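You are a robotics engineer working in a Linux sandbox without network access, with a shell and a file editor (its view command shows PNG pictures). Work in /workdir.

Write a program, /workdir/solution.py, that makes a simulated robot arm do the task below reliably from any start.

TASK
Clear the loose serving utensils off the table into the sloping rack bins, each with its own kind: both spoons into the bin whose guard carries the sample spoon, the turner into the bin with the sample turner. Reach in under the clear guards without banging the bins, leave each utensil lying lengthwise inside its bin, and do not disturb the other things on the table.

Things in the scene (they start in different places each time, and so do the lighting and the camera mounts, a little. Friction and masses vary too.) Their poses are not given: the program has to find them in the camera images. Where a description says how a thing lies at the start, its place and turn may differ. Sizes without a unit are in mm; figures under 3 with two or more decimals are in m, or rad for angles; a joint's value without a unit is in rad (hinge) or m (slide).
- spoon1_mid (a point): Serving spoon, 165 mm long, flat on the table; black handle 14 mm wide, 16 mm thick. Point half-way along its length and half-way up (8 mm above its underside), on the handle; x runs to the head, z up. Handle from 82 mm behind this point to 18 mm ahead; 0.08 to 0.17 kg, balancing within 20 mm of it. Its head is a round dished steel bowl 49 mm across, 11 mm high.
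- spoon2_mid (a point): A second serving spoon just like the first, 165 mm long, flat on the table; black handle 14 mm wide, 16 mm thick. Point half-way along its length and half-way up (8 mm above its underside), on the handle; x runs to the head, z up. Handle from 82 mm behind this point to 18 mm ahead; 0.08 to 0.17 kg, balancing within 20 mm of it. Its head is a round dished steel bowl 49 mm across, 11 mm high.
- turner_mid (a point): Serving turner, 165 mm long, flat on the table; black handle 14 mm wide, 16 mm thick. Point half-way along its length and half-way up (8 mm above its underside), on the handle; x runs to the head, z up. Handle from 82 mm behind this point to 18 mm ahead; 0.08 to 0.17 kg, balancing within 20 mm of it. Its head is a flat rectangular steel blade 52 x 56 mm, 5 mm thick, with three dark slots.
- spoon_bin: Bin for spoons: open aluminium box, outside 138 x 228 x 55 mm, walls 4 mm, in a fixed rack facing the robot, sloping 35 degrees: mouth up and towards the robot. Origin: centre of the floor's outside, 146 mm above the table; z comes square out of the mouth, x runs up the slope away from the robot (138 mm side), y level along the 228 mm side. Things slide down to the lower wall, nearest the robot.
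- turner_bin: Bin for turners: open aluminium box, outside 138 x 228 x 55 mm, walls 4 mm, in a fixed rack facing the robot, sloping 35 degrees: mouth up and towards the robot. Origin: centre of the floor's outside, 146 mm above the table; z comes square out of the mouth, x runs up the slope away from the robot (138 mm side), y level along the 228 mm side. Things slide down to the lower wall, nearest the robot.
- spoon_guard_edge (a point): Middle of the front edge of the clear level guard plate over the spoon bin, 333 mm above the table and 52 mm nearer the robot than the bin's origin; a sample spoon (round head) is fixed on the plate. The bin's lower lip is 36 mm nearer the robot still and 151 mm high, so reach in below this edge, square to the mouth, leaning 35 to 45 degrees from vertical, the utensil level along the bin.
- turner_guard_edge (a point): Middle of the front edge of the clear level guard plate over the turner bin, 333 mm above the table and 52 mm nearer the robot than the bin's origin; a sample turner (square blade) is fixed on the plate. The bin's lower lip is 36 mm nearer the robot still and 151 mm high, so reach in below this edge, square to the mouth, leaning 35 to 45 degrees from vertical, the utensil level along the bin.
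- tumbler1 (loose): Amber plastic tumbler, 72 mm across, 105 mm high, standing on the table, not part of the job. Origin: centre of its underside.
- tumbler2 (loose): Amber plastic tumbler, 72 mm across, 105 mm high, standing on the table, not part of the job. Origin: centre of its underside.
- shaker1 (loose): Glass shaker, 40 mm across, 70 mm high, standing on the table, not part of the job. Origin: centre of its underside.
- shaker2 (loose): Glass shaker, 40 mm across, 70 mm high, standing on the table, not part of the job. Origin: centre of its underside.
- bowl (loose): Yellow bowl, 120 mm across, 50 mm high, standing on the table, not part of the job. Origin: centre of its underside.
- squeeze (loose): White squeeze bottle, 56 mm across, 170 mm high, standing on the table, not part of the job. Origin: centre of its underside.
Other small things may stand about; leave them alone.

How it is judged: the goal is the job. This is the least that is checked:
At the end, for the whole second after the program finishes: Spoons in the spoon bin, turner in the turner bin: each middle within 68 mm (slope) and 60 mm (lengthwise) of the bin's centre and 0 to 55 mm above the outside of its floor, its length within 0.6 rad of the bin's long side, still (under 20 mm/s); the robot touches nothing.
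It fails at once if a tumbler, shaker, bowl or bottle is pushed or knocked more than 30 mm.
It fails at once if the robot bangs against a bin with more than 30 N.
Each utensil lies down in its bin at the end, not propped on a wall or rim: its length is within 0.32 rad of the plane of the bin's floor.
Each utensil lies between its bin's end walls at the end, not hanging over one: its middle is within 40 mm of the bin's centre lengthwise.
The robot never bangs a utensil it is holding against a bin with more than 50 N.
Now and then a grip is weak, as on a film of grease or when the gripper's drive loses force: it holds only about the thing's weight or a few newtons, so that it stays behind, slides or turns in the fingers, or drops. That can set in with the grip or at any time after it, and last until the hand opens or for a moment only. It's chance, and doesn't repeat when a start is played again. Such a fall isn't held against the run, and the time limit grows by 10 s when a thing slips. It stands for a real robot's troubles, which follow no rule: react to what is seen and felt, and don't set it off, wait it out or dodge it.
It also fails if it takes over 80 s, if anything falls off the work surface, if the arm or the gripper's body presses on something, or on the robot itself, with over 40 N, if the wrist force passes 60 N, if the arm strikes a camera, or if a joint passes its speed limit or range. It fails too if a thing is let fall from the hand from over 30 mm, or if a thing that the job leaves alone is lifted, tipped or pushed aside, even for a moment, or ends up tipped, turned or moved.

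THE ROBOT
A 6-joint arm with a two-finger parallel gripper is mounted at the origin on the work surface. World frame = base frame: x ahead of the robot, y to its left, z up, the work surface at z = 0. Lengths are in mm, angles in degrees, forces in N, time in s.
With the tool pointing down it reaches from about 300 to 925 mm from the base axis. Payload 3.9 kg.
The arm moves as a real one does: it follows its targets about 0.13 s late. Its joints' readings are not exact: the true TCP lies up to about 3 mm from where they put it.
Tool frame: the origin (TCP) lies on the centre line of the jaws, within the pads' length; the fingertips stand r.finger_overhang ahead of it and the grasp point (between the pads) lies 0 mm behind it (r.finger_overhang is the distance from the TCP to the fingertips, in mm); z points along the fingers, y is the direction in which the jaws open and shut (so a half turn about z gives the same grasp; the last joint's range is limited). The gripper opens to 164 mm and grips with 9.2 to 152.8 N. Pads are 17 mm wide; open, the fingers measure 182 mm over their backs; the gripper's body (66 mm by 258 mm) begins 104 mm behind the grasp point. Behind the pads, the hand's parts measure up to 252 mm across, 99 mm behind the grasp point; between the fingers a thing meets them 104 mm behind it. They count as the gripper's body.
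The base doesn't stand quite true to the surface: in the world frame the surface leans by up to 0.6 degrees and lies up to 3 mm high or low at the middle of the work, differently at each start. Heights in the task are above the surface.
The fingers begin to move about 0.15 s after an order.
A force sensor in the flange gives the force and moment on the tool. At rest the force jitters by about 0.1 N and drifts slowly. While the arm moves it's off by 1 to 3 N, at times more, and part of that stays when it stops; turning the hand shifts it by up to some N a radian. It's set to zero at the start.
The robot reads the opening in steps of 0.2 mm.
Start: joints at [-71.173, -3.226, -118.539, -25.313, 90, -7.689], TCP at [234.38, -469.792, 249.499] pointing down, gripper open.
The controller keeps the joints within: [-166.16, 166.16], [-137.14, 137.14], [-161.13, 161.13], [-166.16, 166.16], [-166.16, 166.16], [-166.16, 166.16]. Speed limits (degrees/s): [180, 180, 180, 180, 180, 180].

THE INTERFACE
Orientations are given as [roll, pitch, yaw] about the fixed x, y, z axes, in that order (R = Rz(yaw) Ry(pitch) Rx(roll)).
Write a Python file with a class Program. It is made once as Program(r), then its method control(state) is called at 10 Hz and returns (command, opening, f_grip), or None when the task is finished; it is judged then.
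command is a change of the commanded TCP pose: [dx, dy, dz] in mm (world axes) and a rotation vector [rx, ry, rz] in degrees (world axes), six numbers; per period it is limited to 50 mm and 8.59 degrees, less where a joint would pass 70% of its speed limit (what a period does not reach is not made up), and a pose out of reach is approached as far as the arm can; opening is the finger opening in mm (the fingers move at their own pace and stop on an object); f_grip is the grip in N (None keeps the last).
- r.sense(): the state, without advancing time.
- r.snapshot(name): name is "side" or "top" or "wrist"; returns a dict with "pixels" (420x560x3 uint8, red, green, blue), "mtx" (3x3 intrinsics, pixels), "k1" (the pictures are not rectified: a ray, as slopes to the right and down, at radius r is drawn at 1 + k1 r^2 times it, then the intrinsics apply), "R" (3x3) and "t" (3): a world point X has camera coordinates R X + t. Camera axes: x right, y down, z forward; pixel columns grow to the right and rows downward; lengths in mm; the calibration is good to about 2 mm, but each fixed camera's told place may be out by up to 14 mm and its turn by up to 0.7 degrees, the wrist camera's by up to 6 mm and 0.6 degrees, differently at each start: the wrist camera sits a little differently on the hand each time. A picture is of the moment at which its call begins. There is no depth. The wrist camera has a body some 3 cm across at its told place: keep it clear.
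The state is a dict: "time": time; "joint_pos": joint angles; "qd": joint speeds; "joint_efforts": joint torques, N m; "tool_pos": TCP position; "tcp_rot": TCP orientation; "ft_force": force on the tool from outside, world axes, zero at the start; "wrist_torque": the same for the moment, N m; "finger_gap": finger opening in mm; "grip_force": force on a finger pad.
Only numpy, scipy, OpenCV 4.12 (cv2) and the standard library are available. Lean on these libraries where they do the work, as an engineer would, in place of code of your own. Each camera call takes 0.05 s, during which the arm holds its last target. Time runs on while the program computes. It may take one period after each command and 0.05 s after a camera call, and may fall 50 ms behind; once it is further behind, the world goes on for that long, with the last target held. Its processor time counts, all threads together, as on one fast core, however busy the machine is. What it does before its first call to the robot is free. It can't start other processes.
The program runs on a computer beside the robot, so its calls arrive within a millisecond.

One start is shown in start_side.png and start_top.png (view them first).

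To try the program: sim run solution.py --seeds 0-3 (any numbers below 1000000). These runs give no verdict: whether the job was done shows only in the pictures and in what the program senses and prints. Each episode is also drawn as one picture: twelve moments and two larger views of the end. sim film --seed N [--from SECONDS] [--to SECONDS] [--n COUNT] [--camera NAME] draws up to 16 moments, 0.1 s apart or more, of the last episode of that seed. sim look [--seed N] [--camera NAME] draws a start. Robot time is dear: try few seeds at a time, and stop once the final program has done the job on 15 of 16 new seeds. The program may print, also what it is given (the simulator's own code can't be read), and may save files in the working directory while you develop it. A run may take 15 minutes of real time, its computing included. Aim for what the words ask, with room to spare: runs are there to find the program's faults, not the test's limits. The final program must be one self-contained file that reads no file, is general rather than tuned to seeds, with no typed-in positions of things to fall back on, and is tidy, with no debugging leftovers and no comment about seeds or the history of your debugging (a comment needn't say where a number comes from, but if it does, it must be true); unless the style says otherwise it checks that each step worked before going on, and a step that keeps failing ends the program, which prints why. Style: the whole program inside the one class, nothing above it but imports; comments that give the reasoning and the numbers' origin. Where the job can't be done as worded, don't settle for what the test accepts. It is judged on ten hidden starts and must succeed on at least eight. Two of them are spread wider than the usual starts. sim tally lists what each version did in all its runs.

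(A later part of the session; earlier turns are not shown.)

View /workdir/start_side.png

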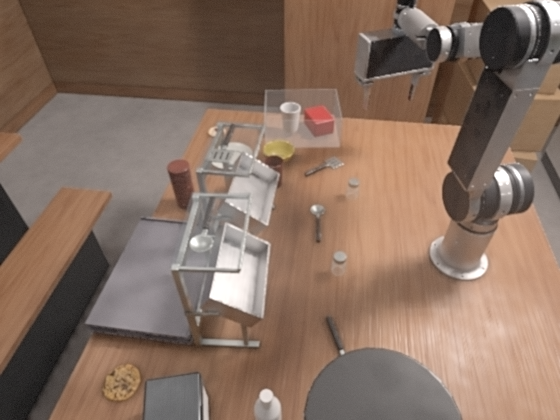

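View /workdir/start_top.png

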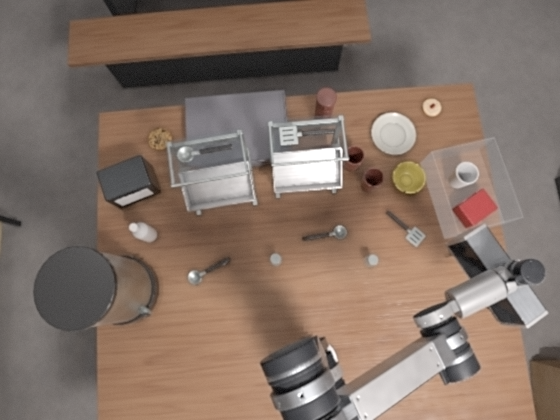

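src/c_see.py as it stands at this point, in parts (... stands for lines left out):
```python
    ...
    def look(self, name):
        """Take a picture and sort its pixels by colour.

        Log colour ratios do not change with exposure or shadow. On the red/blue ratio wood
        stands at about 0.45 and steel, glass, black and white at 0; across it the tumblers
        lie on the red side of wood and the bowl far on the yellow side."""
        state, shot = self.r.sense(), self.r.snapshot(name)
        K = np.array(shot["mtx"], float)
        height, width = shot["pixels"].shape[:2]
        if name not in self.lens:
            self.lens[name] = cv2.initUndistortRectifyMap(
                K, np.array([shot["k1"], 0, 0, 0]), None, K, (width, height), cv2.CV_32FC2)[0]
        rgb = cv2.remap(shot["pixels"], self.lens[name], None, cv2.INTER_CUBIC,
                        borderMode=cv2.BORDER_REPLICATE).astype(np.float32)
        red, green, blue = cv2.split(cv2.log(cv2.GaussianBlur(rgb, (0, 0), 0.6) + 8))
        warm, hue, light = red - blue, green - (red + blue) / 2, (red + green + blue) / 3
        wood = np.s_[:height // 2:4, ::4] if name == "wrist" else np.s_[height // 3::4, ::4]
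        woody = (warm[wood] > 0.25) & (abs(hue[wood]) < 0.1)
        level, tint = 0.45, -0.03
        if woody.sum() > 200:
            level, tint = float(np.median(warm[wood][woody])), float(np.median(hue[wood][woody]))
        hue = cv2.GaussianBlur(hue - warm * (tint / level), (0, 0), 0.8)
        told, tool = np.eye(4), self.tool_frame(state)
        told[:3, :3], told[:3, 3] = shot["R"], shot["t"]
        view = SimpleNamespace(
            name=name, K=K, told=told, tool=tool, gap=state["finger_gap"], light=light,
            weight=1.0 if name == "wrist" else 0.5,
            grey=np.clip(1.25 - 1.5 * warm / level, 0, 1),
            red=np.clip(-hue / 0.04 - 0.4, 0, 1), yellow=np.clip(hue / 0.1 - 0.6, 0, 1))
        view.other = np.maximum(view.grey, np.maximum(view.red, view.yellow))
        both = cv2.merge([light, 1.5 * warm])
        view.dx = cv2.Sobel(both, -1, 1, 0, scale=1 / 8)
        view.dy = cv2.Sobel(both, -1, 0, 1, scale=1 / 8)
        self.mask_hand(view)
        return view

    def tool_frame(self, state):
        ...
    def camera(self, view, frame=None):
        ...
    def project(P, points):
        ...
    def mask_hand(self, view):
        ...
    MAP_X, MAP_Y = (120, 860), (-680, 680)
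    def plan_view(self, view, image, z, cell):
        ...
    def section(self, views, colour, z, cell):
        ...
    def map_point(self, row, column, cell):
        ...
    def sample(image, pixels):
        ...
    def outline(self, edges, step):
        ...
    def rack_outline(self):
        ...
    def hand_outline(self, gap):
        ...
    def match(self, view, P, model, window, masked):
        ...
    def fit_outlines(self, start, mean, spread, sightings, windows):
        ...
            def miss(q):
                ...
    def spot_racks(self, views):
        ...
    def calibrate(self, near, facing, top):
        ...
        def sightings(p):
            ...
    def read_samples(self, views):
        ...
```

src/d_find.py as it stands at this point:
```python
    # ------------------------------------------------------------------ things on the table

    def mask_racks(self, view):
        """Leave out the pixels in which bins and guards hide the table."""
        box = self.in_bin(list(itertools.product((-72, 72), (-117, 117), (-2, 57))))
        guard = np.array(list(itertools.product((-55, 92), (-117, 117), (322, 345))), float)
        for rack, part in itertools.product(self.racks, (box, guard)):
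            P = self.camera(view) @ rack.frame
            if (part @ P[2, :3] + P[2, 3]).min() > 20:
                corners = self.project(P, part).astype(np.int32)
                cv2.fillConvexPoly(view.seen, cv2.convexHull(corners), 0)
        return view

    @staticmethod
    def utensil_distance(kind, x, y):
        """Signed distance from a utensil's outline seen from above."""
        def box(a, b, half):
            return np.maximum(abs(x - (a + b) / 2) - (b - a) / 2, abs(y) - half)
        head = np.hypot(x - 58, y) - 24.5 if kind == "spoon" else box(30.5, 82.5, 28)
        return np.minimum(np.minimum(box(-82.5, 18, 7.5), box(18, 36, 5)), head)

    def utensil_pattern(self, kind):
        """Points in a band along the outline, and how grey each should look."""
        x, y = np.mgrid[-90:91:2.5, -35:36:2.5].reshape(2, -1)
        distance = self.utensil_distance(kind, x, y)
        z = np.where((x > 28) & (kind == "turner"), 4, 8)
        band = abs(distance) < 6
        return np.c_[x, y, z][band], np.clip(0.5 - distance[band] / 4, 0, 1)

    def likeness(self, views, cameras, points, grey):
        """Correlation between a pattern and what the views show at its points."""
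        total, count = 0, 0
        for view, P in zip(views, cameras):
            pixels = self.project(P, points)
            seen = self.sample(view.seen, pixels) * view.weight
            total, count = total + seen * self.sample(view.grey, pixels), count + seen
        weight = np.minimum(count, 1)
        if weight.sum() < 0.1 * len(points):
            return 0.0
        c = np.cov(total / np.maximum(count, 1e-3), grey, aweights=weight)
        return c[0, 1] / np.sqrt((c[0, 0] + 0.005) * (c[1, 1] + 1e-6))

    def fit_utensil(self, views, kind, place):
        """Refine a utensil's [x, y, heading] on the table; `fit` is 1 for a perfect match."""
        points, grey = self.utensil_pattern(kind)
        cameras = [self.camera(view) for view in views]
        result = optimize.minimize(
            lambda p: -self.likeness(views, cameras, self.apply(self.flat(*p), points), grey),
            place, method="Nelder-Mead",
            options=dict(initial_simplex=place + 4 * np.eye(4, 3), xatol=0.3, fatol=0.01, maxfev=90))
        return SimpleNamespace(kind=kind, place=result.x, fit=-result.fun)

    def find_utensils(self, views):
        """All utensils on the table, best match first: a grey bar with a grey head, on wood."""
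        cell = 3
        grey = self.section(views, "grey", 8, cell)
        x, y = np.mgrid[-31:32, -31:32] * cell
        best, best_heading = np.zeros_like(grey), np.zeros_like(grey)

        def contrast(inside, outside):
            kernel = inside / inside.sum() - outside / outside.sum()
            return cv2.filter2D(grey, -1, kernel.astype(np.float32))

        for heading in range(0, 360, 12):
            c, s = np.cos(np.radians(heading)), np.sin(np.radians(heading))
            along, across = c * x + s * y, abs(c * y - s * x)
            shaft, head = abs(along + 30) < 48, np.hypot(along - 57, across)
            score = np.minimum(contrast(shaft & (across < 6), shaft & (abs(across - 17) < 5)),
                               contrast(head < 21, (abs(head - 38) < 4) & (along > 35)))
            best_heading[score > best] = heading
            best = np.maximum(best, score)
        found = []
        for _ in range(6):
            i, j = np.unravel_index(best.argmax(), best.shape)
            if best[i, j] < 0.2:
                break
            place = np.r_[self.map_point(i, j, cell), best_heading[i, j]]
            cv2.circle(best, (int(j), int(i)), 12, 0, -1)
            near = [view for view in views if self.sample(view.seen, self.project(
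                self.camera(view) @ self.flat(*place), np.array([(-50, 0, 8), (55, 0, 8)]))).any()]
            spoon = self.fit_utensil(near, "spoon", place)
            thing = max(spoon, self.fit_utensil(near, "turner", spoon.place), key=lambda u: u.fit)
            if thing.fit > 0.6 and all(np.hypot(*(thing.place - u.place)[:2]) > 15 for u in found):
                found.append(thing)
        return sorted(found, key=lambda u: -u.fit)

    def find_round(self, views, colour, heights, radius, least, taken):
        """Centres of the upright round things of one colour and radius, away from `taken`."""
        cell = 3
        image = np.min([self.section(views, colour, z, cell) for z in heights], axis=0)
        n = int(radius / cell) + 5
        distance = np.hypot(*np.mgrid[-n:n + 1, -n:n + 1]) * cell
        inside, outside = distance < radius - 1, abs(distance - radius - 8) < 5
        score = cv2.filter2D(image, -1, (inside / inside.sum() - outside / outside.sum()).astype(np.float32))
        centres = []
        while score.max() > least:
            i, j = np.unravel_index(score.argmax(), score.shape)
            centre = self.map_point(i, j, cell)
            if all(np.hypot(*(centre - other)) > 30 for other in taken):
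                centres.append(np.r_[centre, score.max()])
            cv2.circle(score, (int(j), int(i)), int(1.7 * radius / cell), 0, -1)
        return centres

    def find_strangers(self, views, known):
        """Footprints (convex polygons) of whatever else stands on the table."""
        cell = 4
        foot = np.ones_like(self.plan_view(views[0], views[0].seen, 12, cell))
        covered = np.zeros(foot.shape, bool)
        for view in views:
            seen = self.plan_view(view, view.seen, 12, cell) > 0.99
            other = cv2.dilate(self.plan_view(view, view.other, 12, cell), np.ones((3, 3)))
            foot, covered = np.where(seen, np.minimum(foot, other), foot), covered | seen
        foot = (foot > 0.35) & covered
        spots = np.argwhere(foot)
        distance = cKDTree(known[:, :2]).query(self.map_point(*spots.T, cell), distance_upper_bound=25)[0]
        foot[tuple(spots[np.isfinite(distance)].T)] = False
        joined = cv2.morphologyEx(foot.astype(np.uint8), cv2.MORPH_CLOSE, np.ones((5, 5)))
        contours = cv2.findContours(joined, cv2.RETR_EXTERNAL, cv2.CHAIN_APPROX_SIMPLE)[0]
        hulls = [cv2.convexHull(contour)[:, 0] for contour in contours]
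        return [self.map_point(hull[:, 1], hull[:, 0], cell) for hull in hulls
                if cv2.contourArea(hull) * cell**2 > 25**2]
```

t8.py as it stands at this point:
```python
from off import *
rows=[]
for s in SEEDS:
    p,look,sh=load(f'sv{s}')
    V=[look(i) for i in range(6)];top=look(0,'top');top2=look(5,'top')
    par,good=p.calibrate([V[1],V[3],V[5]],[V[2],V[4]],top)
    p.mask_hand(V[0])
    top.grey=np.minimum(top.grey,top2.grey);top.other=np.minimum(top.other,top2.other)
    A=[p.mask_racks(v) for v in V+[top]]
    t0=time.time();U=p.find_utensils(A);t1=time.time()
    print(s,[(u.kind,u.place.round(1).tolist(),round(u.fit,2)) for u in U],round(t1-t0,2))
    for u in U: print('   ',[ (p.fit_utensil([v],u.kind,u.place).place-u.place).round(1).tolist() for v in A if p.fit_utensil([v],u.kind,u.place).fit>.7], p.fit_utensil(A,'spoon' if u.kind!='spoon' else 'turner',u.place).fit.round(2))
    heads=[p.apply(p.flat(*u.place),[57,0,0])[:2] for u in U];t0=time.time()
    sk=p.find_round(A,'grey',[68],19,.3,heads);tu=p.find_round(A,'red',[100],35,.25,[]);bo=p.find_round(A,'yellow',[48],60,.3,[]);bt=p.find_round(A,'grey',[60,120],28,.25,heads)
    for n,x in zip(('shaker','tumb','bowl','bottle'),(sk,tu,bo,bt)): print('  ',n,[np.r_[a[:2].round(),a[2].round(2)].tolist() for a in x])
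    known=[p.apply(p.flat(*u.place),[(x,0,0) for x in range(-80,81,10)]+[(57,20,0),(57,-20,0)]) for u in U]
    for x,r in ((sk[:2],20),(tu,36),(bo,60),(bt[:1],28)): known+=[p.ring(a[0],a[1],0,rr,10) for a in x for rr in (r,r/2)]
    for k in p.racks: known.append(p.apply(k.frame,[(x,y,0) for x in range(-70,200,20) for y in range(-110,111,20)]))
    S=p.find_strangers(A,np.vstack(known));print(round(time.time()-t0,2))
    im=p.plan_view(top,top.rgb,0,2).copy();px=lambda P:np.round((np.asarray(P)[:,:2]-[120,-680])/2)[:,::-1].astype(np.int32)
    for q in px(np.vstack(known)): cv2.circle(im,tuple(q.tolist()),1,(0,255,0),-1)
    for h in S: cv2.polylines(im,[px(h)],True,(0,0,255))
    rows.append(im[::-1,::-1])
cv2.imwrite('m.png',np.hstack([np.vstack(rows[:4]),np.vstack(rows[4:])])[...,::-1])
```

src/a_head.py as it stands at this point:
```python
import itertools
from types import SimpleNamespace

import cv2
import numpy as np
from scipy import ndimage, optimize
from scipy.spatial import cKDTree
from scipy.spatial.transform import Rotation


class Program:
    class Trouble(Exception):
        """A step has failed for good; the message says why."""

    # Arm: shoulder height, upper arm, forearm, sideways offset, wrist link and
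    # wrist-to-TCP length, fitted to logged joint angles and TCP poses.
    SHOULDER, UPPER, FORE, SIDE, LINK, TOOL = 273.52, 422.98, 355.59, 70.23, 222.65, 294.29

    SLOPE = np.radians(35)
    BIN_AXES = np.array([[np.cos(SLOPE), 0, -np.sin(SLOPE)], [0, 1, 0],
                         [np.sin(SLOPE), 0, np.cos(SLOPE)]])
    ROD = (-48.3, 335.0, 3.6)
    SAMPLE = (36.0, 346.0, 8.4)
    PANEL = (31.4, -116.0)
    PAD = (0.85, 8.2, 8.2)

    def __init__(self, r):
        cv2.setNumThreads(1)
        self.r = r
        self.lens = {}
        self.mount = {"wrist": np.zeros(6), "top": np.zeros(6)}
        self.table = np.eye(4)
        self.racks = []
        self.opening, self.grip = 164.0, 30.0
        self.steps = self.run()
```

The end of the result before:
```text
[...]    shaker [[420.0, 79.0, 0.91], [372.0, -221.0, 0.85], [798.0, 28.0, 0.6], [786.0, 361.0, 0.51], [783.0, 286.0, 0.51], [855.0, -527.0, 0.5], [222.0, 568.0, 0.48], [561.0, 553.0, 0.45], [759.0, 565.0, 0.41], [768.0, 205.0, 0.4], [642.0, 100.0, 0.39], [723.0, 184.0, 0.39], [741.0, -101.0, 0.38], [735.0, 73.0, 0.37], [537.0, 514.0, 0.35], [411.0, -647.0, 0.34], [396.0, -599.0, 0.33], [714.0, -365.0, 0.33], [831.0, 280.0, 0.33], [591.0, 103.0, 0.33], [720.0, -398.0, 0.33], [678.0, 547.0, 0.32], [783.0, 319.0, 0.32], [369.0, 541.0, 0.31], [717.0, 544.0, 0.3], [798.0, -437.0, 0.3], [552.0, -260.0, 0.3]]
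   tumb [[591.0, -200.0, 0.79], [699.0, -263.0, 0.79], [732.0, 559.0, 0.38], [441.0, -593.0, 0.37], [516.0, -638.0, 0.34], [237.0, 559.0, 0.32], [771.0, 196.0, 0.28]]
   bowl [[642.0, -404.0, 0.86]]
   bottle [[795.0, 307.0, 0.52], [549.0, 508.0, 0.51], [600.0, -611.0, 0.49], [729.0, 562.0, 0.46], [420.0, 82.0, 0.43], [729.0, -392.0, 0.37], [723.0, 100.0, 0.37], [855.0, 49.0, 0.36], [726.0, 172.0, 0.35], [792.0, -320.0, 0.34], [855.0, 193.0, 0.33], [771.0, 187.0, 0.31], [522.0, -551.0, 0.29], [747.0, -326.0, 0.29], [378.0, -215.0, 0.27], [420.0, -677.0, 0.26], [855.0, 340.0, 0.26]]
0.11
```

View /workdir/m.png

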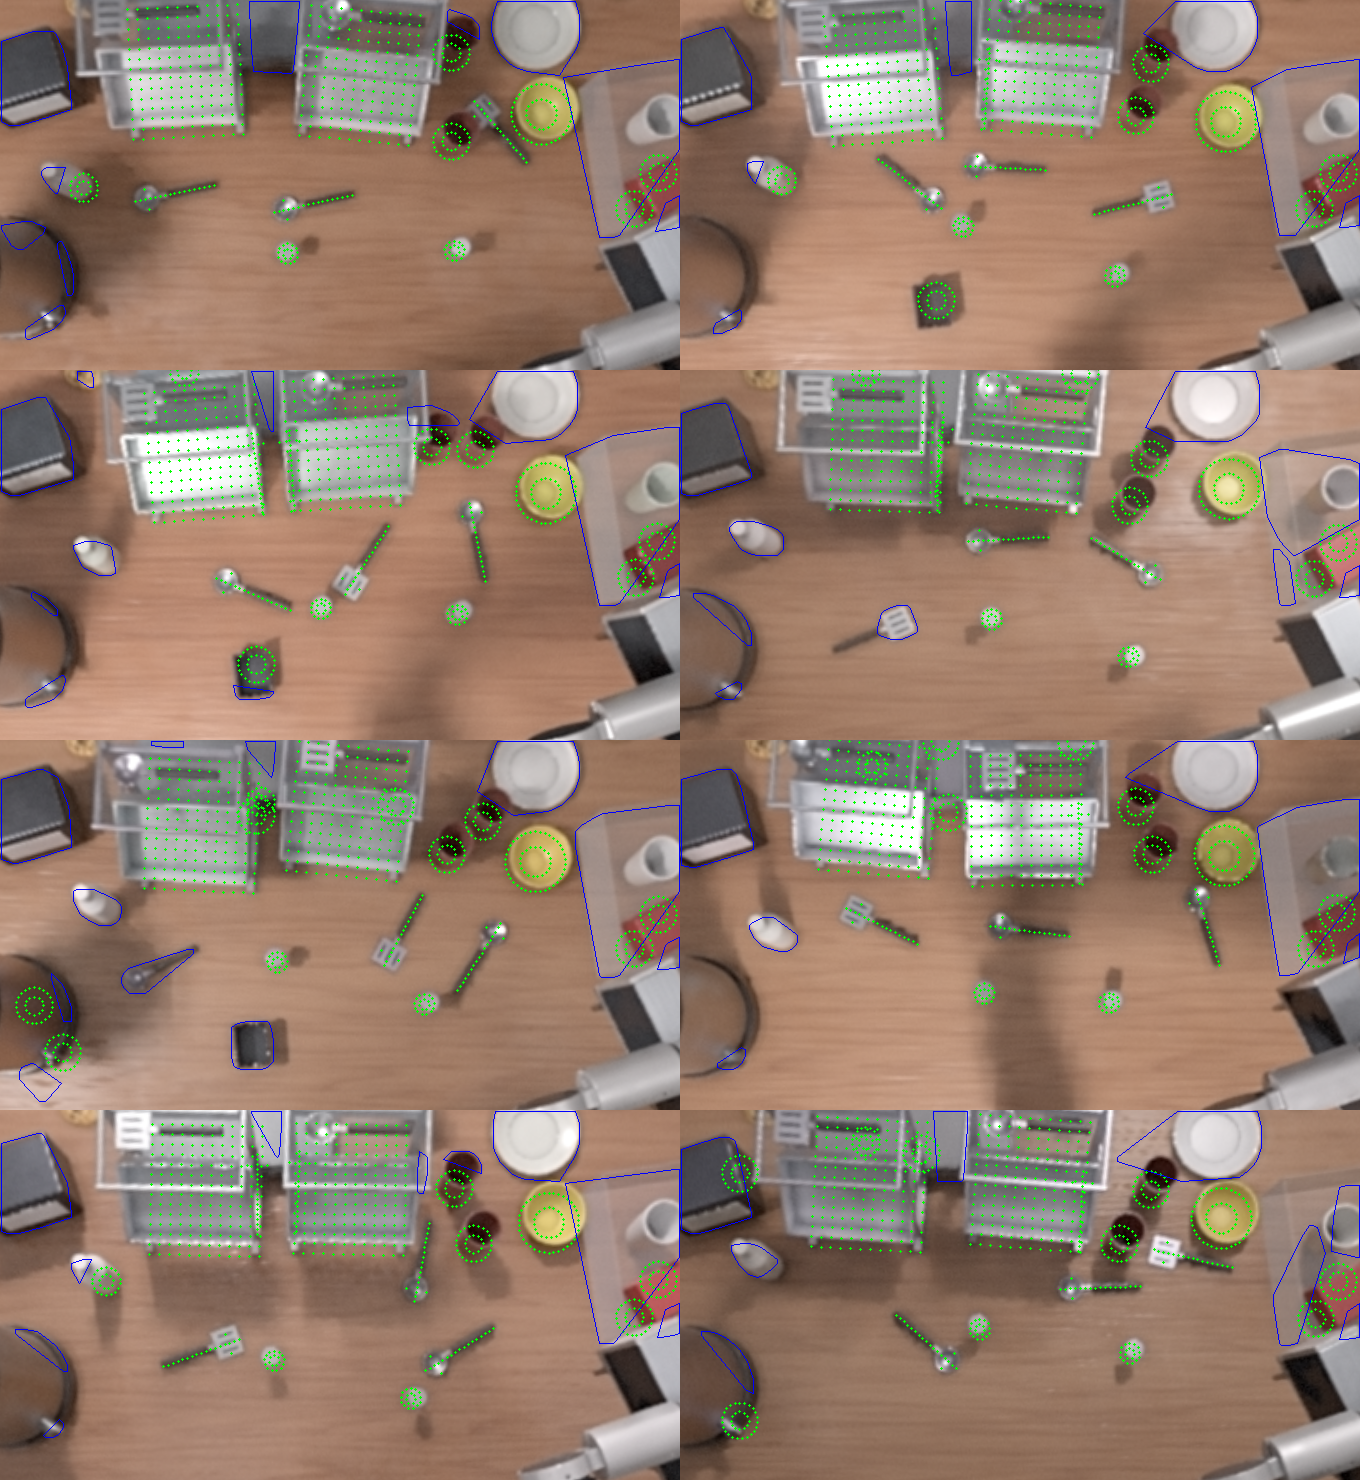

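```bash
cd /workdir/src; python3 - <<'E'
s=open('c_see.py').read()
s=s.replace("""        view.other = np.maximum(view.grey, np.maximum(view.red, view.yellow))
""","""        # Black plastic mirrors the wood's colour at a slant, but stays darker than any shadow.
        size = 25 if name == "wrist" else 11
        view.dark = np.clip(cv2.morphologyEx(light, cv2.MORPH_BLACKHAT, np.ones((size, size))) * 3 - 1, 0, 1)
        view.metal = np.maximum(view.grey, view.dark * (1 - view.red))
        view.other = np.maximum(view.metal, np.maximum(view.red, view.yellow))
""")
open('c_see.py','w').write(s)
s=open('d_find.py').read()
s=s.replace('''self.section(views, "grey", 8, cell)''','''self.section(views, "metal", 8, cell)''')
s=s.replace("        found = []\n","        found, best = [], best * self.open_table(best.shape, cell)\n")
s=s.replace("        centres = []\n","        centres, score = [], score * self.open_table(score.shape, cell)\n")
s=s.replace("foot = (foot > 0.35) & covered","foot = (foot > 0.3) & covered & self.open_table(foot.shape, cell)")
s=s.replace("np.ones((5, 5)))\n        contours","np.ones((9, 9)))\n        contours")
s=s.replace('''    @staticmethod
    def utensil_distance''','''    def open_table(self, shape, cell):
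        """Map that is 0 in, between and behind the racks, whose parts look like utensils."""
        corners = np.vstack([self.apply(rack.frame, [(x, y, 0) for x in (-50, 400) for y in (-118, 118)])
                             for rack in self.racks])
        cells = (corners[:, 1::-1] - (self.MAP_Y[0], self.MAP_X[0])) / cell
        return cv2.fillConvexPoly(np.ones(shape, np.uint8), cv2.convexHull(cells.astype(np.int32)), 0) > 0

    @staticmethod
    def utensil_distance''')
open('d_find.py','w').write(s)
s=open('../t8.py').read()
s=s.replace("top.grey=np.minimum(top.grey,top2.grey);top.other=np.minimum(top.other,top2.other)","[setattr(top,k,np.minimum(getattr(top,k),getattr(top2,k))) for k in ('grey','metal','other')]")
s=s.replace("    for u in U: print(","    for u in U[:0]: print(").replace("for a in x])","for a in x[:4]])").replace("(tu,36)","(tu[:2],36)").replace("round(u.fit,2)","round(float(u.fit),2)")
s=s.replace("bt=p.find_round(A,'grey',[60,120],28,.25,heads)","bt=p.find_round(A,'grey',[70,110,150],22,.25,heads)")
open('../t8.py','w').write(s)
E
cd ..; python3 t8.py
```

View /workdir/m.png

```text
0 [('turner', [595.0, -322.3, 40.8], 0.85), ('spoon', [471.2, 329.1, 101.4], 0.81), ('spoon', [451.5, 52.6, 102.6], 0.78)] 0.4
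   shaker [[351.0, 103.0, 0.87], [357.0, -230.0, 0.85], [213.0, 562.0, 0.53], [501.0, 547.0, 0.45]]
   tumb [[753.0, -224.0, 0.8], [576.0, -224.0, 0.77], [441.0, -590.0, 0.36], [513.0, -638.0, 0.29]]
   bowl [[630.0, -404.0, 0.85]]
   bottle [[486.0, 520.0, 0.49], [717.0, 553.0, 0.48], [777.0, -311.0, 0.41], [717.0, -380.0, 0.41]]
0.11
1 [('spoon', [514.5, -276.5, 11.7], 0.86), ('spoon', [410.9, 172.4, 66.8], 0.85), ('turner', [477.9, -54.7, 147.1], 0.77)] 0.41
   shaker [[381.0, 37.0, 0.92], [369.0, -236.0, 0.83], [216.0, 562.0, 0.54], [483.0, 496.0, 0.49]]
   tumb [[699.0, -272.0, 0.69], [705.0, -185.0, 0.69], [516.0, -635.0, 0.4], [444.0, -593.0, 0.39]]
   bowl [[612.0, -413.0, 0.82]]
   bottle [[474.0, 463.0, 0.61], [381.0, 37.0, 0.5], [270.0, 157.0, 0.5], [231.0, 151.0, 0.46]]
0.12
5 [('spoon', [424.5, -279.7, 327.2], 0.86), ('turner', [478.1, -128.1, 151.4], 0.8), ('spoon', [402.8, 357.1, 117.7], 0.77)] 0.39
   shaker [[414.0, 124.0, 0.88], [330.0, -170.0, 0.83], [210.0, 562.0, 0.52], [225.0, 151.0, 0.44]]
   tumb [[696.0, -287.0, 0.73], [630.0, -215.0, 0.61], [510.0, -638.0, 0.37], [441.0, -590.0, 0.37]]
   bowl [[615.0, -392.0, 0.9]]
   bottle [[516.0, 466.0, 0.56], [327.0, -158.0, 0.51], [267.0, 157.0, 0.48], [771.0, -308.0, 0.47]]
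0.12
7 [('spoon', [379.2, -240.6, 122.1], 0.89), ('spoon', [554.0, -165.4, 168.9], 0.88), ('turner', [372.5, 275.7, 289.6], 0.88)] 0.42
   shaker [[282.0, -143.0, 0.88], [357.0, 130.0, 0.83], [741.0, -152.0, 0.63], [213.0, 562.0, 0.45]]
   tumb [[702.0, -230.0, 0.81], [591.0, -269.0, 0.78], [444.0, -590.0, 0.36], [519.0, -638.0, 0.25]]
   bowl [[633.0, -419.0, 0.82]]
   bottle [[516.0, 463.0, 0.62], [279.0, -137.0, 0.59], [720.0, 565.0, 0.43], [780.0, -311.0, 0.41]]
0.13
10 [('spoon', [491.2, 219.0, 231.6], 0.89), ('spoon', [522.6, 28.7, 87.3], 0.86), ('turner', [450.2, -227.3, 284.1], 0.8)] 0.44
   shaker [[405.0, 112.0, 0.89], [306.0, -191.0, 0.8], [216.0, 565.0, 0.54], [510.0, 508.0, 0.52]]
   tumb [[627.0, -233.0, 0.8], [732.0, -263.0, 0.77], [513.0, -638.0, 0.33], [441.0, -590.0, 0.33]]
   bowl [[615.0, -413.0, 0.85]]
   bottle [[495.0, 472.0, 0.61], [240.0, 154.0, 0.49], [306.0, -179.0, 0.45], [336.0, 676.0, 0.43]]
0.12
15 [('spoon', [480.8, -213.3, 238.4], 0.88), ('spoon', [520.4, 22.3, 93.2], 0.82), ('turner', [331.4, 293.2, 293.2], 0.69)] 0.42
   shaker [[360.0, 55.0, 0.9], [285.0, -218.0, 0.83], [855.0, -524.0, 0.58], [213.0, 562.0, 0.52]]
   tumb [[681.0, -260.0, 0.8], [588.0, -221.0, 0.75], [513.0, -638.0, 0.4], [441.0, -590.0, 0.38]]
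   bowl [[621.0, -419.0, 0.87]]
   bottle [[510.0, 481.0, 0.64], [285.0, -209.0, 0.6], [714.0, 562.0, 0.45], [363.0, 55.0, 0.44]]
0.12
18 [('turner', [486.7, 274.9, 63.1], 0.86), ('spoon', [483.9, -377.0, 17.6], 0.86), ('spoon', [476.2, -20.5, 82.7], 0.85)] 0.41
   shaker [[333.0, -179.0, 0.85], [351.0, 70.0, 0.84], [216.0, 562.0, 0.51], [468.0, 508.0, 0.44]]
   tumb [[726.0, -233.0, 0.78], [630.0, -266.0, 0.67], [441.0, -593.0, 0.37], [513.0, -635.0, 0.32]]
   bowl [[627.0, -410.0, 0.86]]
   bottle [[462.0, 469.0, 0.62], [357.0, 67.0, 0.46], [717.0, -380.0, 0.42], [720.0, 556.0, 0.42]]
0.12
23 [('spoon', [503.2, -161.8, 92.1], 0.86), ('spoon', [395.4, 186.0, 228.3], 0.83), ('turner', [561.5, -347.3, 77.2], 0.83)] 0.42
   shaker [[420.0, 79.0, 0.91], [372.0, -221.0, 0.85], [855.0, -527.0, 0.5], [222.0, 568.0, 0.48]]
   tumb [[591.0, -200.0, 0.79], [699.0, -263.0, 0.79], [732.0, 559.0, 0.38], [441.0, -593.0, 0.37]]
   bowl [[642.0, -404.0, 0.86]]
   bottle [[420.0, 76.0, 0.53], [546.0, 499.0, 0.53], [591.0, -602.0, 0.49], [717.0, 550.0, 0.49]]
0.12
```

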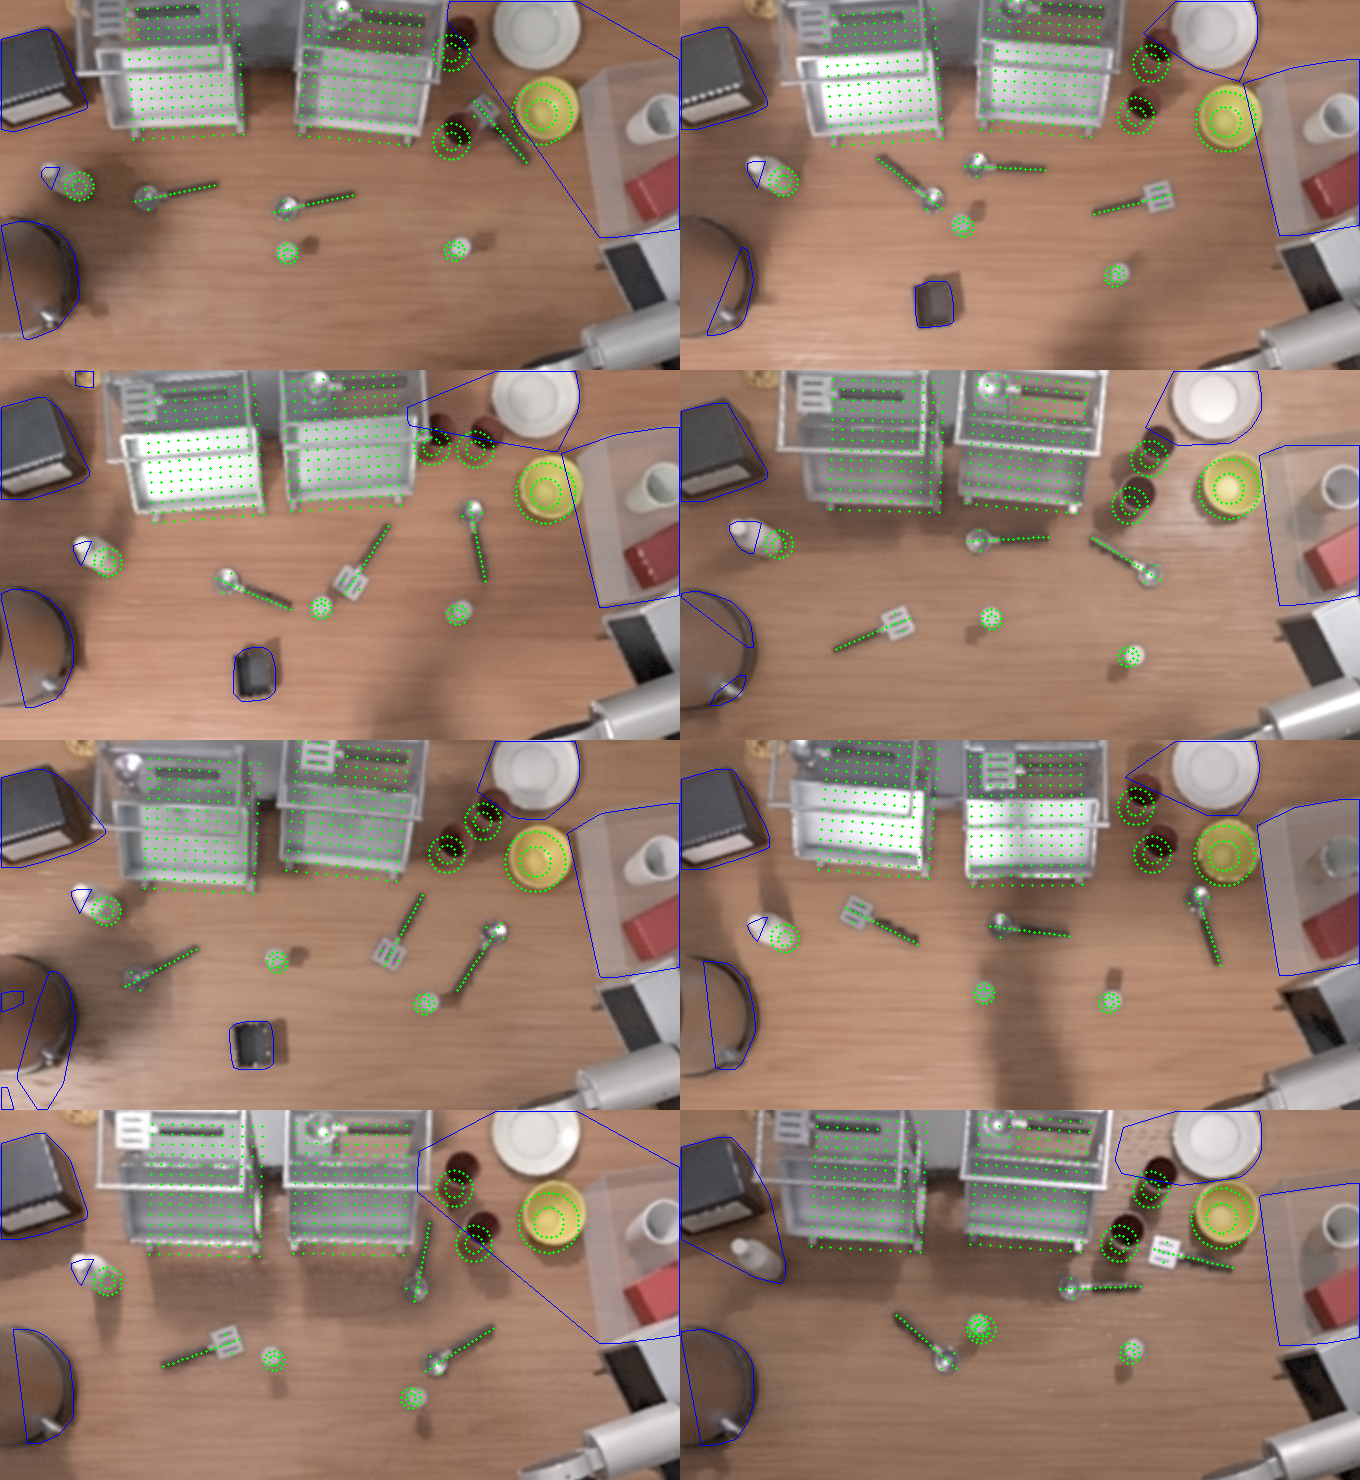

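```bash
cd /workdir/src; python3 - <<'E'
s=open('d_find.py').read()
a=s.index("        hulls = [")
s=s[:a]+'''        return [self.map_point(contour[:, 0, 1], contour[:, 0, 0], cell) for contour in contours
                if cv2.contourArea(contour) * cell**2 > 20**2]

    def post(self, x, y, radius, height, margin):
        """Surface points of an upright round thing, with the room to be kept from them."""
        rings = [self.ring(x, y, z, radius, 9) for z in np.linspace(8, height, int(height / 35) + 2)]
        points = np.vstack(rings + [self.ring(x, y, height, radius / 2, 12)])
        return np.c_[points, np.full(len(points), margin)]

    def rack_points(self, rack):
        """Points along the parts of a rack that the hand or a utensil could meet."""
        edges = []
        for z in (0, 27, 55):
            box = self.in_bin([(-69, -114, z), (-69, 114, z), (69, 114, z), (69, -114, z)])
            edges += [(box[i], box[(i + 1) % 4]) for i in range(4)]
        edges += [((x, -114, z), (x, 114, z)) for x, z in ((-52, 331), (-50, 339), (36, 355), (88, 339))]
        for side in (-1, 1):
            edges += [((-52, 114 * side, z), (88, 114 * side, z)) for z in (324, 339)]
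            edges += [((-73, y * side, 12), (88, y * side, 12)) for y in (98, 110)]  # feet
            edges += [((x, 108 * side, 12), (x, 108 * side, z)) for x, z in ((-55, 106), (80, 333))]
        points = self.apply(rack.frame, np.vstack([self.line(a, b, 9) for a, b in edges]))
        return np.c_[points, np.full(len(points), 7)]

    def utensil_points(self, thing):
        x, y = np.mgrid[-82:83:7.8, -28:29:7].reshape(2, -1)
        inside = self.utensil_distance(thing.kind, x, y) < 1
        points = self.apply(self.flat(*thing.place), np.c_[x, y, np.where(x < 20, 16, 8)][inside])
        return np.c_[points, np.full(len(points), 2)]

    def map_table(self, views):
        """Find the utensils, and turn everything else into points to keep clear of."""
        self.loose = self.find_utensils(views)
        heads = [self.apply(self.flat(*u.place), (57, 0, 0))[:2] for u in self.loose]
        # Glass hardly shows, so a shaker is found by its metal cap.
        shakers = self.find_round(views, "grey", [68], 19, 0.55, heads)[:4]
        posts = [self.post(*c, 20, 70, 8) for c in shakers]
        posts += [self.post(*c, 36, 105, 9) for c in self.find_round(views, "red", [100], 35, 0.45, [])]
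        posts += [self.post(*c, 60, 50, 8) for c in self.find_round(views, "yellow", [48], 60, 0.45, [])]
        # The bottle is only seen from one side, so it is given a wide berth.
        posts += [self.post(*c, 28, 170, 18)
                  for c in self.find_round(views, "grey", [70, 110, 150], 22, 0.4, heads + shakers)]
        self.fixed = np.vstack(posts + [self.rack_points(rack) for rack in self.racks])
        # The height of anything else is unknown. A small thing is taken to be as high as a
        # shaker, a large one as high as the wrist; `doubtful` holds those guessed upper parts.
        strangers = [np.zeros((0, 4))]
        known = np.vstack([self.fixed] + [self.utensil_points(u) for u in self.loose])
        for edge in self.find_strangers(views, known):
            narrow, wide = sorted(cv2.minAreaRect(edge.astype(np.float32))[1])
            small = wide < 70 or (wide < 125 and narrow > 50)
            strangers += [np.c_[edge[::3], np.tile((z, 8), (len(edge[::3]), 1))]
                          for z in ((8, 40, 70) if small else (8, 40, 70, 130, 200, 270, 340, 400))]
        strangers = np.vstack(strangers)
        self.fixed = np.vstack([self.fixed, strangers[strangers[:, 2] <= 70]])
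        self.doubtful = strangers[strangers[:, 2] > 70]

'''
s=s.replace("CHAIN_APPROX_SIMPLE","CHAIN_APPROX_NONE").replace("Footprints (convex polygons)","Outlines of the footprints").replace("centres.append(np.r_[centre, score.max()])","centres.append(centre)")
open('d_find.py','w').write(s)
E
cat > f_move.py <<'E'
    # ------------------------------------------------------------------ moving

    def control(self, state):
        self.state = state
        return next(self.steps, None)

    def here(self):
        """The measured TCP in table coordinates."""
        return self.apply(np.linalg.inv(self.table), self.state["tool_pos"])

    def command(self, pose):
        """One period's order: step the target to `pose`."""
        target = self.table @ self.frame(pose)
        turn = Rotation.from_matrix(target[:3, :3] @ self.sent[:3, :3].T).as_rotvec(degrees=True)
        step = np.r_[target[:3, 3] - self.sent[:3, 3], turn]
        self.sent, self.pose = target, np.array(pose, float)
        return step, self.opening, self.grip

    def wait(self, periods):
        for _ in range(periods):
            yield self.command(self.pose)

    def settle(self):
        """Wait until the arm, which trails its target, has come within half a millimetre."""
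        for _ in range(6):
            if np.linalg.norm(self.here() - self.pose[:3]) < 0.6 and abs(self.state["qd"]).max() < 1.5:
                return
            yield from self.wait(1)

    def timed(self, path, speed):
        """One pose per period along a polyline; `speed` is mm/s, for all legs or for each.
        Turning is held to 80 and the joints to 105 degrees/s, inside the controller's limits
        of 86 and 126. Averaging over three periods rounds off starts, stops and corners."""
        path = np.array(path, float)
        dense = np.vstack([np.linspace(a, b, 10, endpoint=False) for a, b in zip(path, path[1:])] + [path[-1]])
        turns = Rotation.from_matrix(self.axes(dense))
        lapse = np.max([
            np.linalg.norm(np.diff(dense[:, :3], axis=0), axis=1)
            / np.repeat(np.broadcast_to(speed, len(path) - 1), 10),
            np.degrees((turns[1:] * turns[:-1].inv()).magnitude()) / 80,
            abs(np.diff(self.joints(dense)[0], axis=0)).max(axis=1) / 105], axis=0)
        clock = np.r_[0, np.cumsum(lapse + 1e-6)]
        ticks = np.linspace(0, clock[-1], int(np.ceil(clock[-1] / 0.1)) + 1)
        poses = np.array([np.interp(ticks, clock, column) for column in dense.T]).T
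        poses = np.vstack([poses[0], poses, poses[-1], poses[-1]])
        return (poses[:-2] + poses[1:-1] + poses[2:]) / 3

    def move(self, *path, speed=450, feel=None):
        """Go through the poses. With `feel` (N), stop on a push of that size and return False.
        The sensor's zero wanders as the hand turns, so a push is a change within 0.4 s."""
        forces = [self.state["ft_force"]]
        for pose in self.timed([self.pose, *path], speed):
            yield self.command(pose)
            forces.append(self.state["ft_force"])
            if feel and np.linalg.norm(forces[-1] - forces[-5:][0]) > feel:
                yield self.command(np.r_[self.here(), self.pose[3:]])
                return False
        return True

    def survey(self):
        """Five pictures from above the guards: three of the table, two leaning towards the racks."""
        self.sent = self.tool_frame(self.state)
        self.pose = np.r_[self.state["tool_pos"], 0, 0, self.state["tcp_rot"][2]]
        first, top = self.look("wrist"), self.look("top")
        views = []
        for position, yaw, lean in self.LOOKOUTS:
            yield from self.move(self.leaning(position, yaw, lean))
            yield from self.settle()
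            views.append(self.look("wrist"))
        self.calibrate(views[::2], views[1::2], top)
        self.read_samples(views[1::2] + [top])
        self.mask_hand(first)
        # The arm stands elsewhere in a second picture from above; keep what is in both.
        later = self.look("top")
        for colour in ("grey", "metal", "other"):
            setattr(top, colour, np.minimum(getattr(top, colour), getattr(later, colour)))
        self.map_table([self.mask_racks(view) for view in [first, top] + views])

E
python3 - <<'E'
s=open('a_head.py').read()
s=s.replace("\n    def __init__","""    LOOKOUTS = [((380, -290, 400), -30, 0), ((470, -80, 450), 0, 22), ((400, 50, 400), 0, 0),
                ((470, 240, 450), 0, 22), ((380, 270, 400), 40, 0)]

    def __init__""")
open('a_head.py','w').write(s)
E
cd ..; cat src/[a-z]_*.py > exp1.py; cat >> exp1.py <<'E'
    def run(self):
        import pickle
        np.set_printoptions(suppress=True,precision=2,linewidth=200)
        yield from self.survey()
        print(self.state['time'],[(u.kind,u.place) for u in self.loose]); rec=[]
        u=min(self.loose,key=lambda u:abs(u.place[1]-50))
        yield from self.move([400,50,265,0,0,0])
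        for alpha,s in ((60,-25),(-45,-15),(45,-15),(-60,-25)):
            g=(14+17*np.sin(np.radians(abs(alpha)))+10)/np.cos(np.radians(alpha));self.opening=g
            def tgt(z):
                p=self.apply(self.flat(*u.place),(s,0,0));return np.r_[p[:2],z,0,0,u.place[2]+alpha]
            if alpha==60: yield from self.move(tgt(265))
            yield from self.move(tgt(70)); yield from self.settle()
            v=self.mask_racks(self.look('wrist'));old=u.place;u=self.fit_utensil([v],u.kind,u.place);print('look',self.state['time'],u.place,u.place-old,u.fit)
            yield from self.move(tgt(17),speed=120); yield from self.settle()
            f0=self.state['ft_force']
            for i in range(16):
                yield self.command(self.pose-[0,0,1,0,0,0])
                f=self.state['ft_force']-f0
                if f[2]>1: print('  ',self.pose[2],self.here(),f)
                if f[2]>3: break
            z=self.here()[2]
            for i in range(3):
                yield self.command(np.r_[self.pose[:2],z+2,self.pose[3:]]);print('  b',self.here(),self.state['ft_force']-f0)
            self.opening=0;self.grip=20;o=[]
            for i in range(12):
                yield from self.wait(1);o.append((round(self.state['finger_gap'],1),round(self.state['grip_force'],1),round(float(np.linalg.norm(self.state['ft_force']-f0)),1)))
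            print(o)
            rec.append((self.r.sense(),{'wrist':self.r.snapshot('wrist')}))
            v=self.look('wrist');pred=np.r_[self.apply(self.flat(*self.pose[[0,1,5]]),(-s,0,0))[:2],self.pose[5]]
            u=max((self.fit_utensil([v],u.kind,np.r_[self.apply(self.flat(*pred),(d,0,0))[:2],pred[2]]) for d in (-20,0,20)),key=lambda u:u.fit)
            print('slip',alpha,self.apply(np.linalg.inv(self.flat(*pred)),np.r_[u.place[:2],0]),u.place[2]-pred[2],u.fit)
            self.opening=30;yield from self.wait(3)
            yield from self.move(self.pose+[0,0,50,0,0,0])
        pickle.dump(([],rec),open('data/e1.pkl','wb'))
E
python3 - <<'E'
s=open('/workdir/exp1.py').read()
s=s.replace("u=min(self.loose,key=lambda u:abs(u.place[1]-50))","u=min(self.loose,key=lambda u:u.place[0]+1000*(u.kind!='spoon'))")
open('/workdir/exp1.py','w').write(s)
E
sim run exp1.py --seeds 7
```

```text
seed 7: stopped at 13.32 s: the force at the wrist passed 60 N (13.32 s, 0.73 s of it while the program computed)
  peaks (forces smoothed over 0.04 s; joint_speed as a share of its limit): {'wrist_N': 65.17, 'joint_speed': 0.55}
  printed:
    7.1 [('spoon', array([ 379.22, -240.7 ,  122.01])), ('turner', array([372.46, 275.74, 289.55])), ('spoon', array([ 553.99, -165.3 ,  168.92]))]
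    look 12.5333 [ 379.7  -241.22  121.94] [ 0.48 -0.52 -0.07] 0.9518805204721507
seed 7 drawn, picture: /workdir/pics/film_11_7.png
1 run
```

```bash
cd /workdir; sim film --seed 7 --from 11 --to 13.4 --n 12 --camera side
```

View /workdir/pics/film_11_7.png

```text
picture: /workdir/pics/part_0_7.png
```

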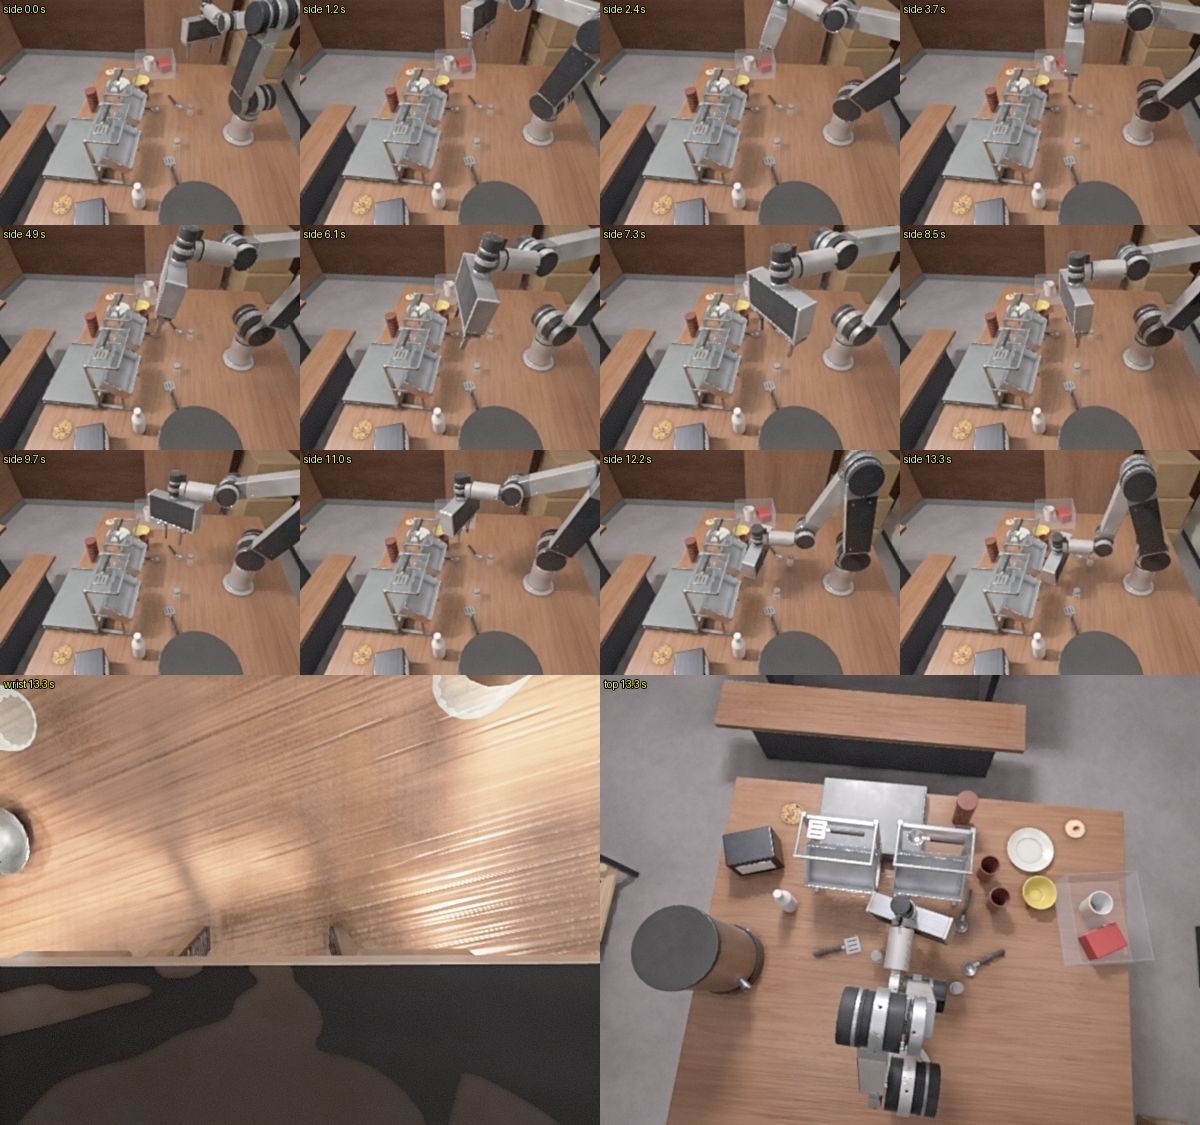

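```bash
cd /workdir; sed -i 's/0,0,u.place\[2\]+alpha\]/0,0,u.place[2]+alpha-180]/; s/pred=np.r_\[self.apply(self.flat(\*self.pose\[\[0,1,5\]\]),(-s,0,0))\[:2\],self.pose\[5\]\]/pred=np.r_[self.apply(self.flat(*self.pose[[0,1,5]]),(s,0,0))[:2],self.pose[5]+180]/' exp1.py; sed -i 's/((60,-25),(-45,-15),(45,-15),(-60,-25))/((60,-25),(-45,-15),(45,-15),(-60,-25),(30,0))/; s/        yield from self.move(\[400,50,265,0,0,0\])/        yield from self.move([400,0,300,0,0,0])/' exp1.py; sim run exp1.py --seeds 7
```

```text
seed 7: ran (39.96 s, 0.71 s of it while the program computed)
  peaks (forces smoothed over 0.04 s; joint_speed as a share of its limit): {'wrist_N': 51.82, 'joint_speed': 0.5}
  printed:
    7.1 [('spoon', array([ 379.17, -240.7 ,  122.06])), ('turner', array([372.52, 275.67, 289.57])), ('spoon', array([ 553.99, -165.3 ,  168.92]))]
    look 10.9083 [ 377.54 -238.61  122.16] [-1.63  2.08  0.1 ] 0.9677624884947567
       9.0 [ 391.16 -260.29   11.23] [-16.63  10.35  39.23]
      b [ 391.18 -260.29   11.3 ] [-13.74   8.44  30.26]
      b [ 390.28 -259.43   11.89] [-0.24  0.16 -0.05]
      b [ 390.27 -259.43   12.65] [-0.32  0.1  -0.02]
    [(77.5, 0.0, 0.1), (74.2, 0.0, 0.1), (61.2, 0.0, 0.4), (46.7, 0.5, 0.2), (31.9, 1.0, 0.3), (16.9, 6.5, 0.5), (13.9, 20.0, 0.7), (13.9, 20.0, 0.7), (13.9, 20.0, 0.6), (13.9, 20.0, 0.6), (13.9, 20.0, 0.6), (13.9, 20.0, 0.5)]
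    slip 60 [-8.55 -1.5   0.  ] 0.028054039693216737 0.9258038225873877
    look 16.7583 [ 375.17 -258.91  182.13] [ 0.81 -0.01 -0.06] 0.9220445311825743
       9.0 [ 390.42 -258.8    11.27] [-19.38  11.65  39.48]
      b [ 390.43 -258.83   11.32] [-15.13   9.15  29.62]
      b [ 389.49 -257.98   11.85] [ 0.46 -0.25 -0.42]
      b [ 389.5  -257.97   12.63] [ 0.45 -0.02 -0.94]
    [(51.0, 0.0, 0.8), (47.7, 0.0, 0.6), (34.7, 0.2, 1.0), (20.2, 3.4, 1.1), (13.9, 20.0, 0.8), (13.9, 20.0, 1.3), (13.9, 20.0, 1.2), (13.9, 20.0, 1.3), (13.9, 20.0, 1.5), (13.9, 20.0, 1.2), (13.9, 20.0, 1.6), (13.9, 20.0, 1.7)]
    slip -45 [-1.94 -1.51  0.  ] 0.5401799387427673 0.9423732649890845
    look 22.6083 [ 379.39 -248.69  137.92] [-2.23 -0.34  0.25] 0.9639707925027862
       10.0 [ 390.68 -259.11   11.69] [-0.07 -0.32  1.14]
       9.0 [ 390.8  -259.24   11.17] [-15.75  10.61  37.56]
      b [ 390.72 -259.23   11.19] [-12.9    8.54  29.47]
      b [ 389.87 -258.45   11.81] [ 0.47 -0.21  1.08]
      b [ 389.88 -258.39   12.54] [-0.28 -0.32  0.91]
    [(51.0, 0.0, 0.7), (47.7, 0.0, 1.0), (34.7, 4.0, 1.1), (20.2, 3.0, 0.7), (13.9, 20.0, 0.6), (13.9, 20.0, 0.4), (13.9, 20.0, 0.5), (13.9, 20.0, 0.2), (13.9, 20.0, 0.3), (13.9, 20.0, 0.4), (13.9, 20.0, 0.3), (13.9, 20.0, 0.4)]
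    slip 45 [-2.4  -1.13  0.  ] 0.5206949799909353 0.924381053949242
    look 28.6583 [ 378.62 -258.25  183.3 ] [ 0.74  0.   -0.14] 0.917603952945791
       10.0 [ 403.7  -257.22   11.7 ] [-1.4   1.29  3.49]
      b [ 403.77 -257.22   11.65] [-7.5   4.86 11.15]
      b [ 403.13 -256.71   12.46] [ 0.39  0.05 -0.31]
      b [ 402.99 -256.52   13.16] [ 0.    0.35 -0.59]
    [(77.5, 0.0, 0.9), (74.2, 0.0, 0.9), (61.2, 0.0, 0.6), (46.7, 0.3, 0.5), (31.9, 0.9, 0.6), (16.9, 7.3, 0.4), (13.9, 19.8, 0.5), (13.9, 19.8, 0.5), (13.9, 19.8, 0.9), (13.9, 19.8, 0.8), (13.9, 19.8, 0.8), (13.9, 19.8, 1.0)]
    slip -60 [-7.1  -1.22  0.  ] 1.5426537101452595 0.9417507248375833
    look 34.2083 [ 393.94 -241.42  124.74] [-0.82 -0.23 -0.1 ] 0.9604163028262728
       9.0 [ 394.18 -241.9    11.26] [-18.65  12.67  40.05]
      b [ 394.17 -241.9    11.3 ] [-15.34   9.73  30.1 ]
      b [ 393.24 -241.08   11.88] [-0.28  0.51 -0.94]
      b [ 393.28 -241.12   12.65] [ 0.01  0.51 -0.78]
    [(37.5, 0.0, 0.5), (34.3, 0.0, 0.7), (21.5, 3.5, 1.7), (13.9, 20.0, 1.5), (13.9, 20.0, 1.2), (13.9, 20.0, 1.5), (13.9, 20.0, 1.5), (13.9, 20.0, 1.6), (13.9, 20.0, 1.5), (13.9, 20.0, 1.8), (13.9, 20.0, 1.6), (13.9, 20.0, 1.5)]
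    slip 30 [ 3.31 -1.65  0.  ] 0.161489170735706 0.9366300807271927
seed 7 drawn, picture: /workdir/pics/film_12_7.png
1 run
```

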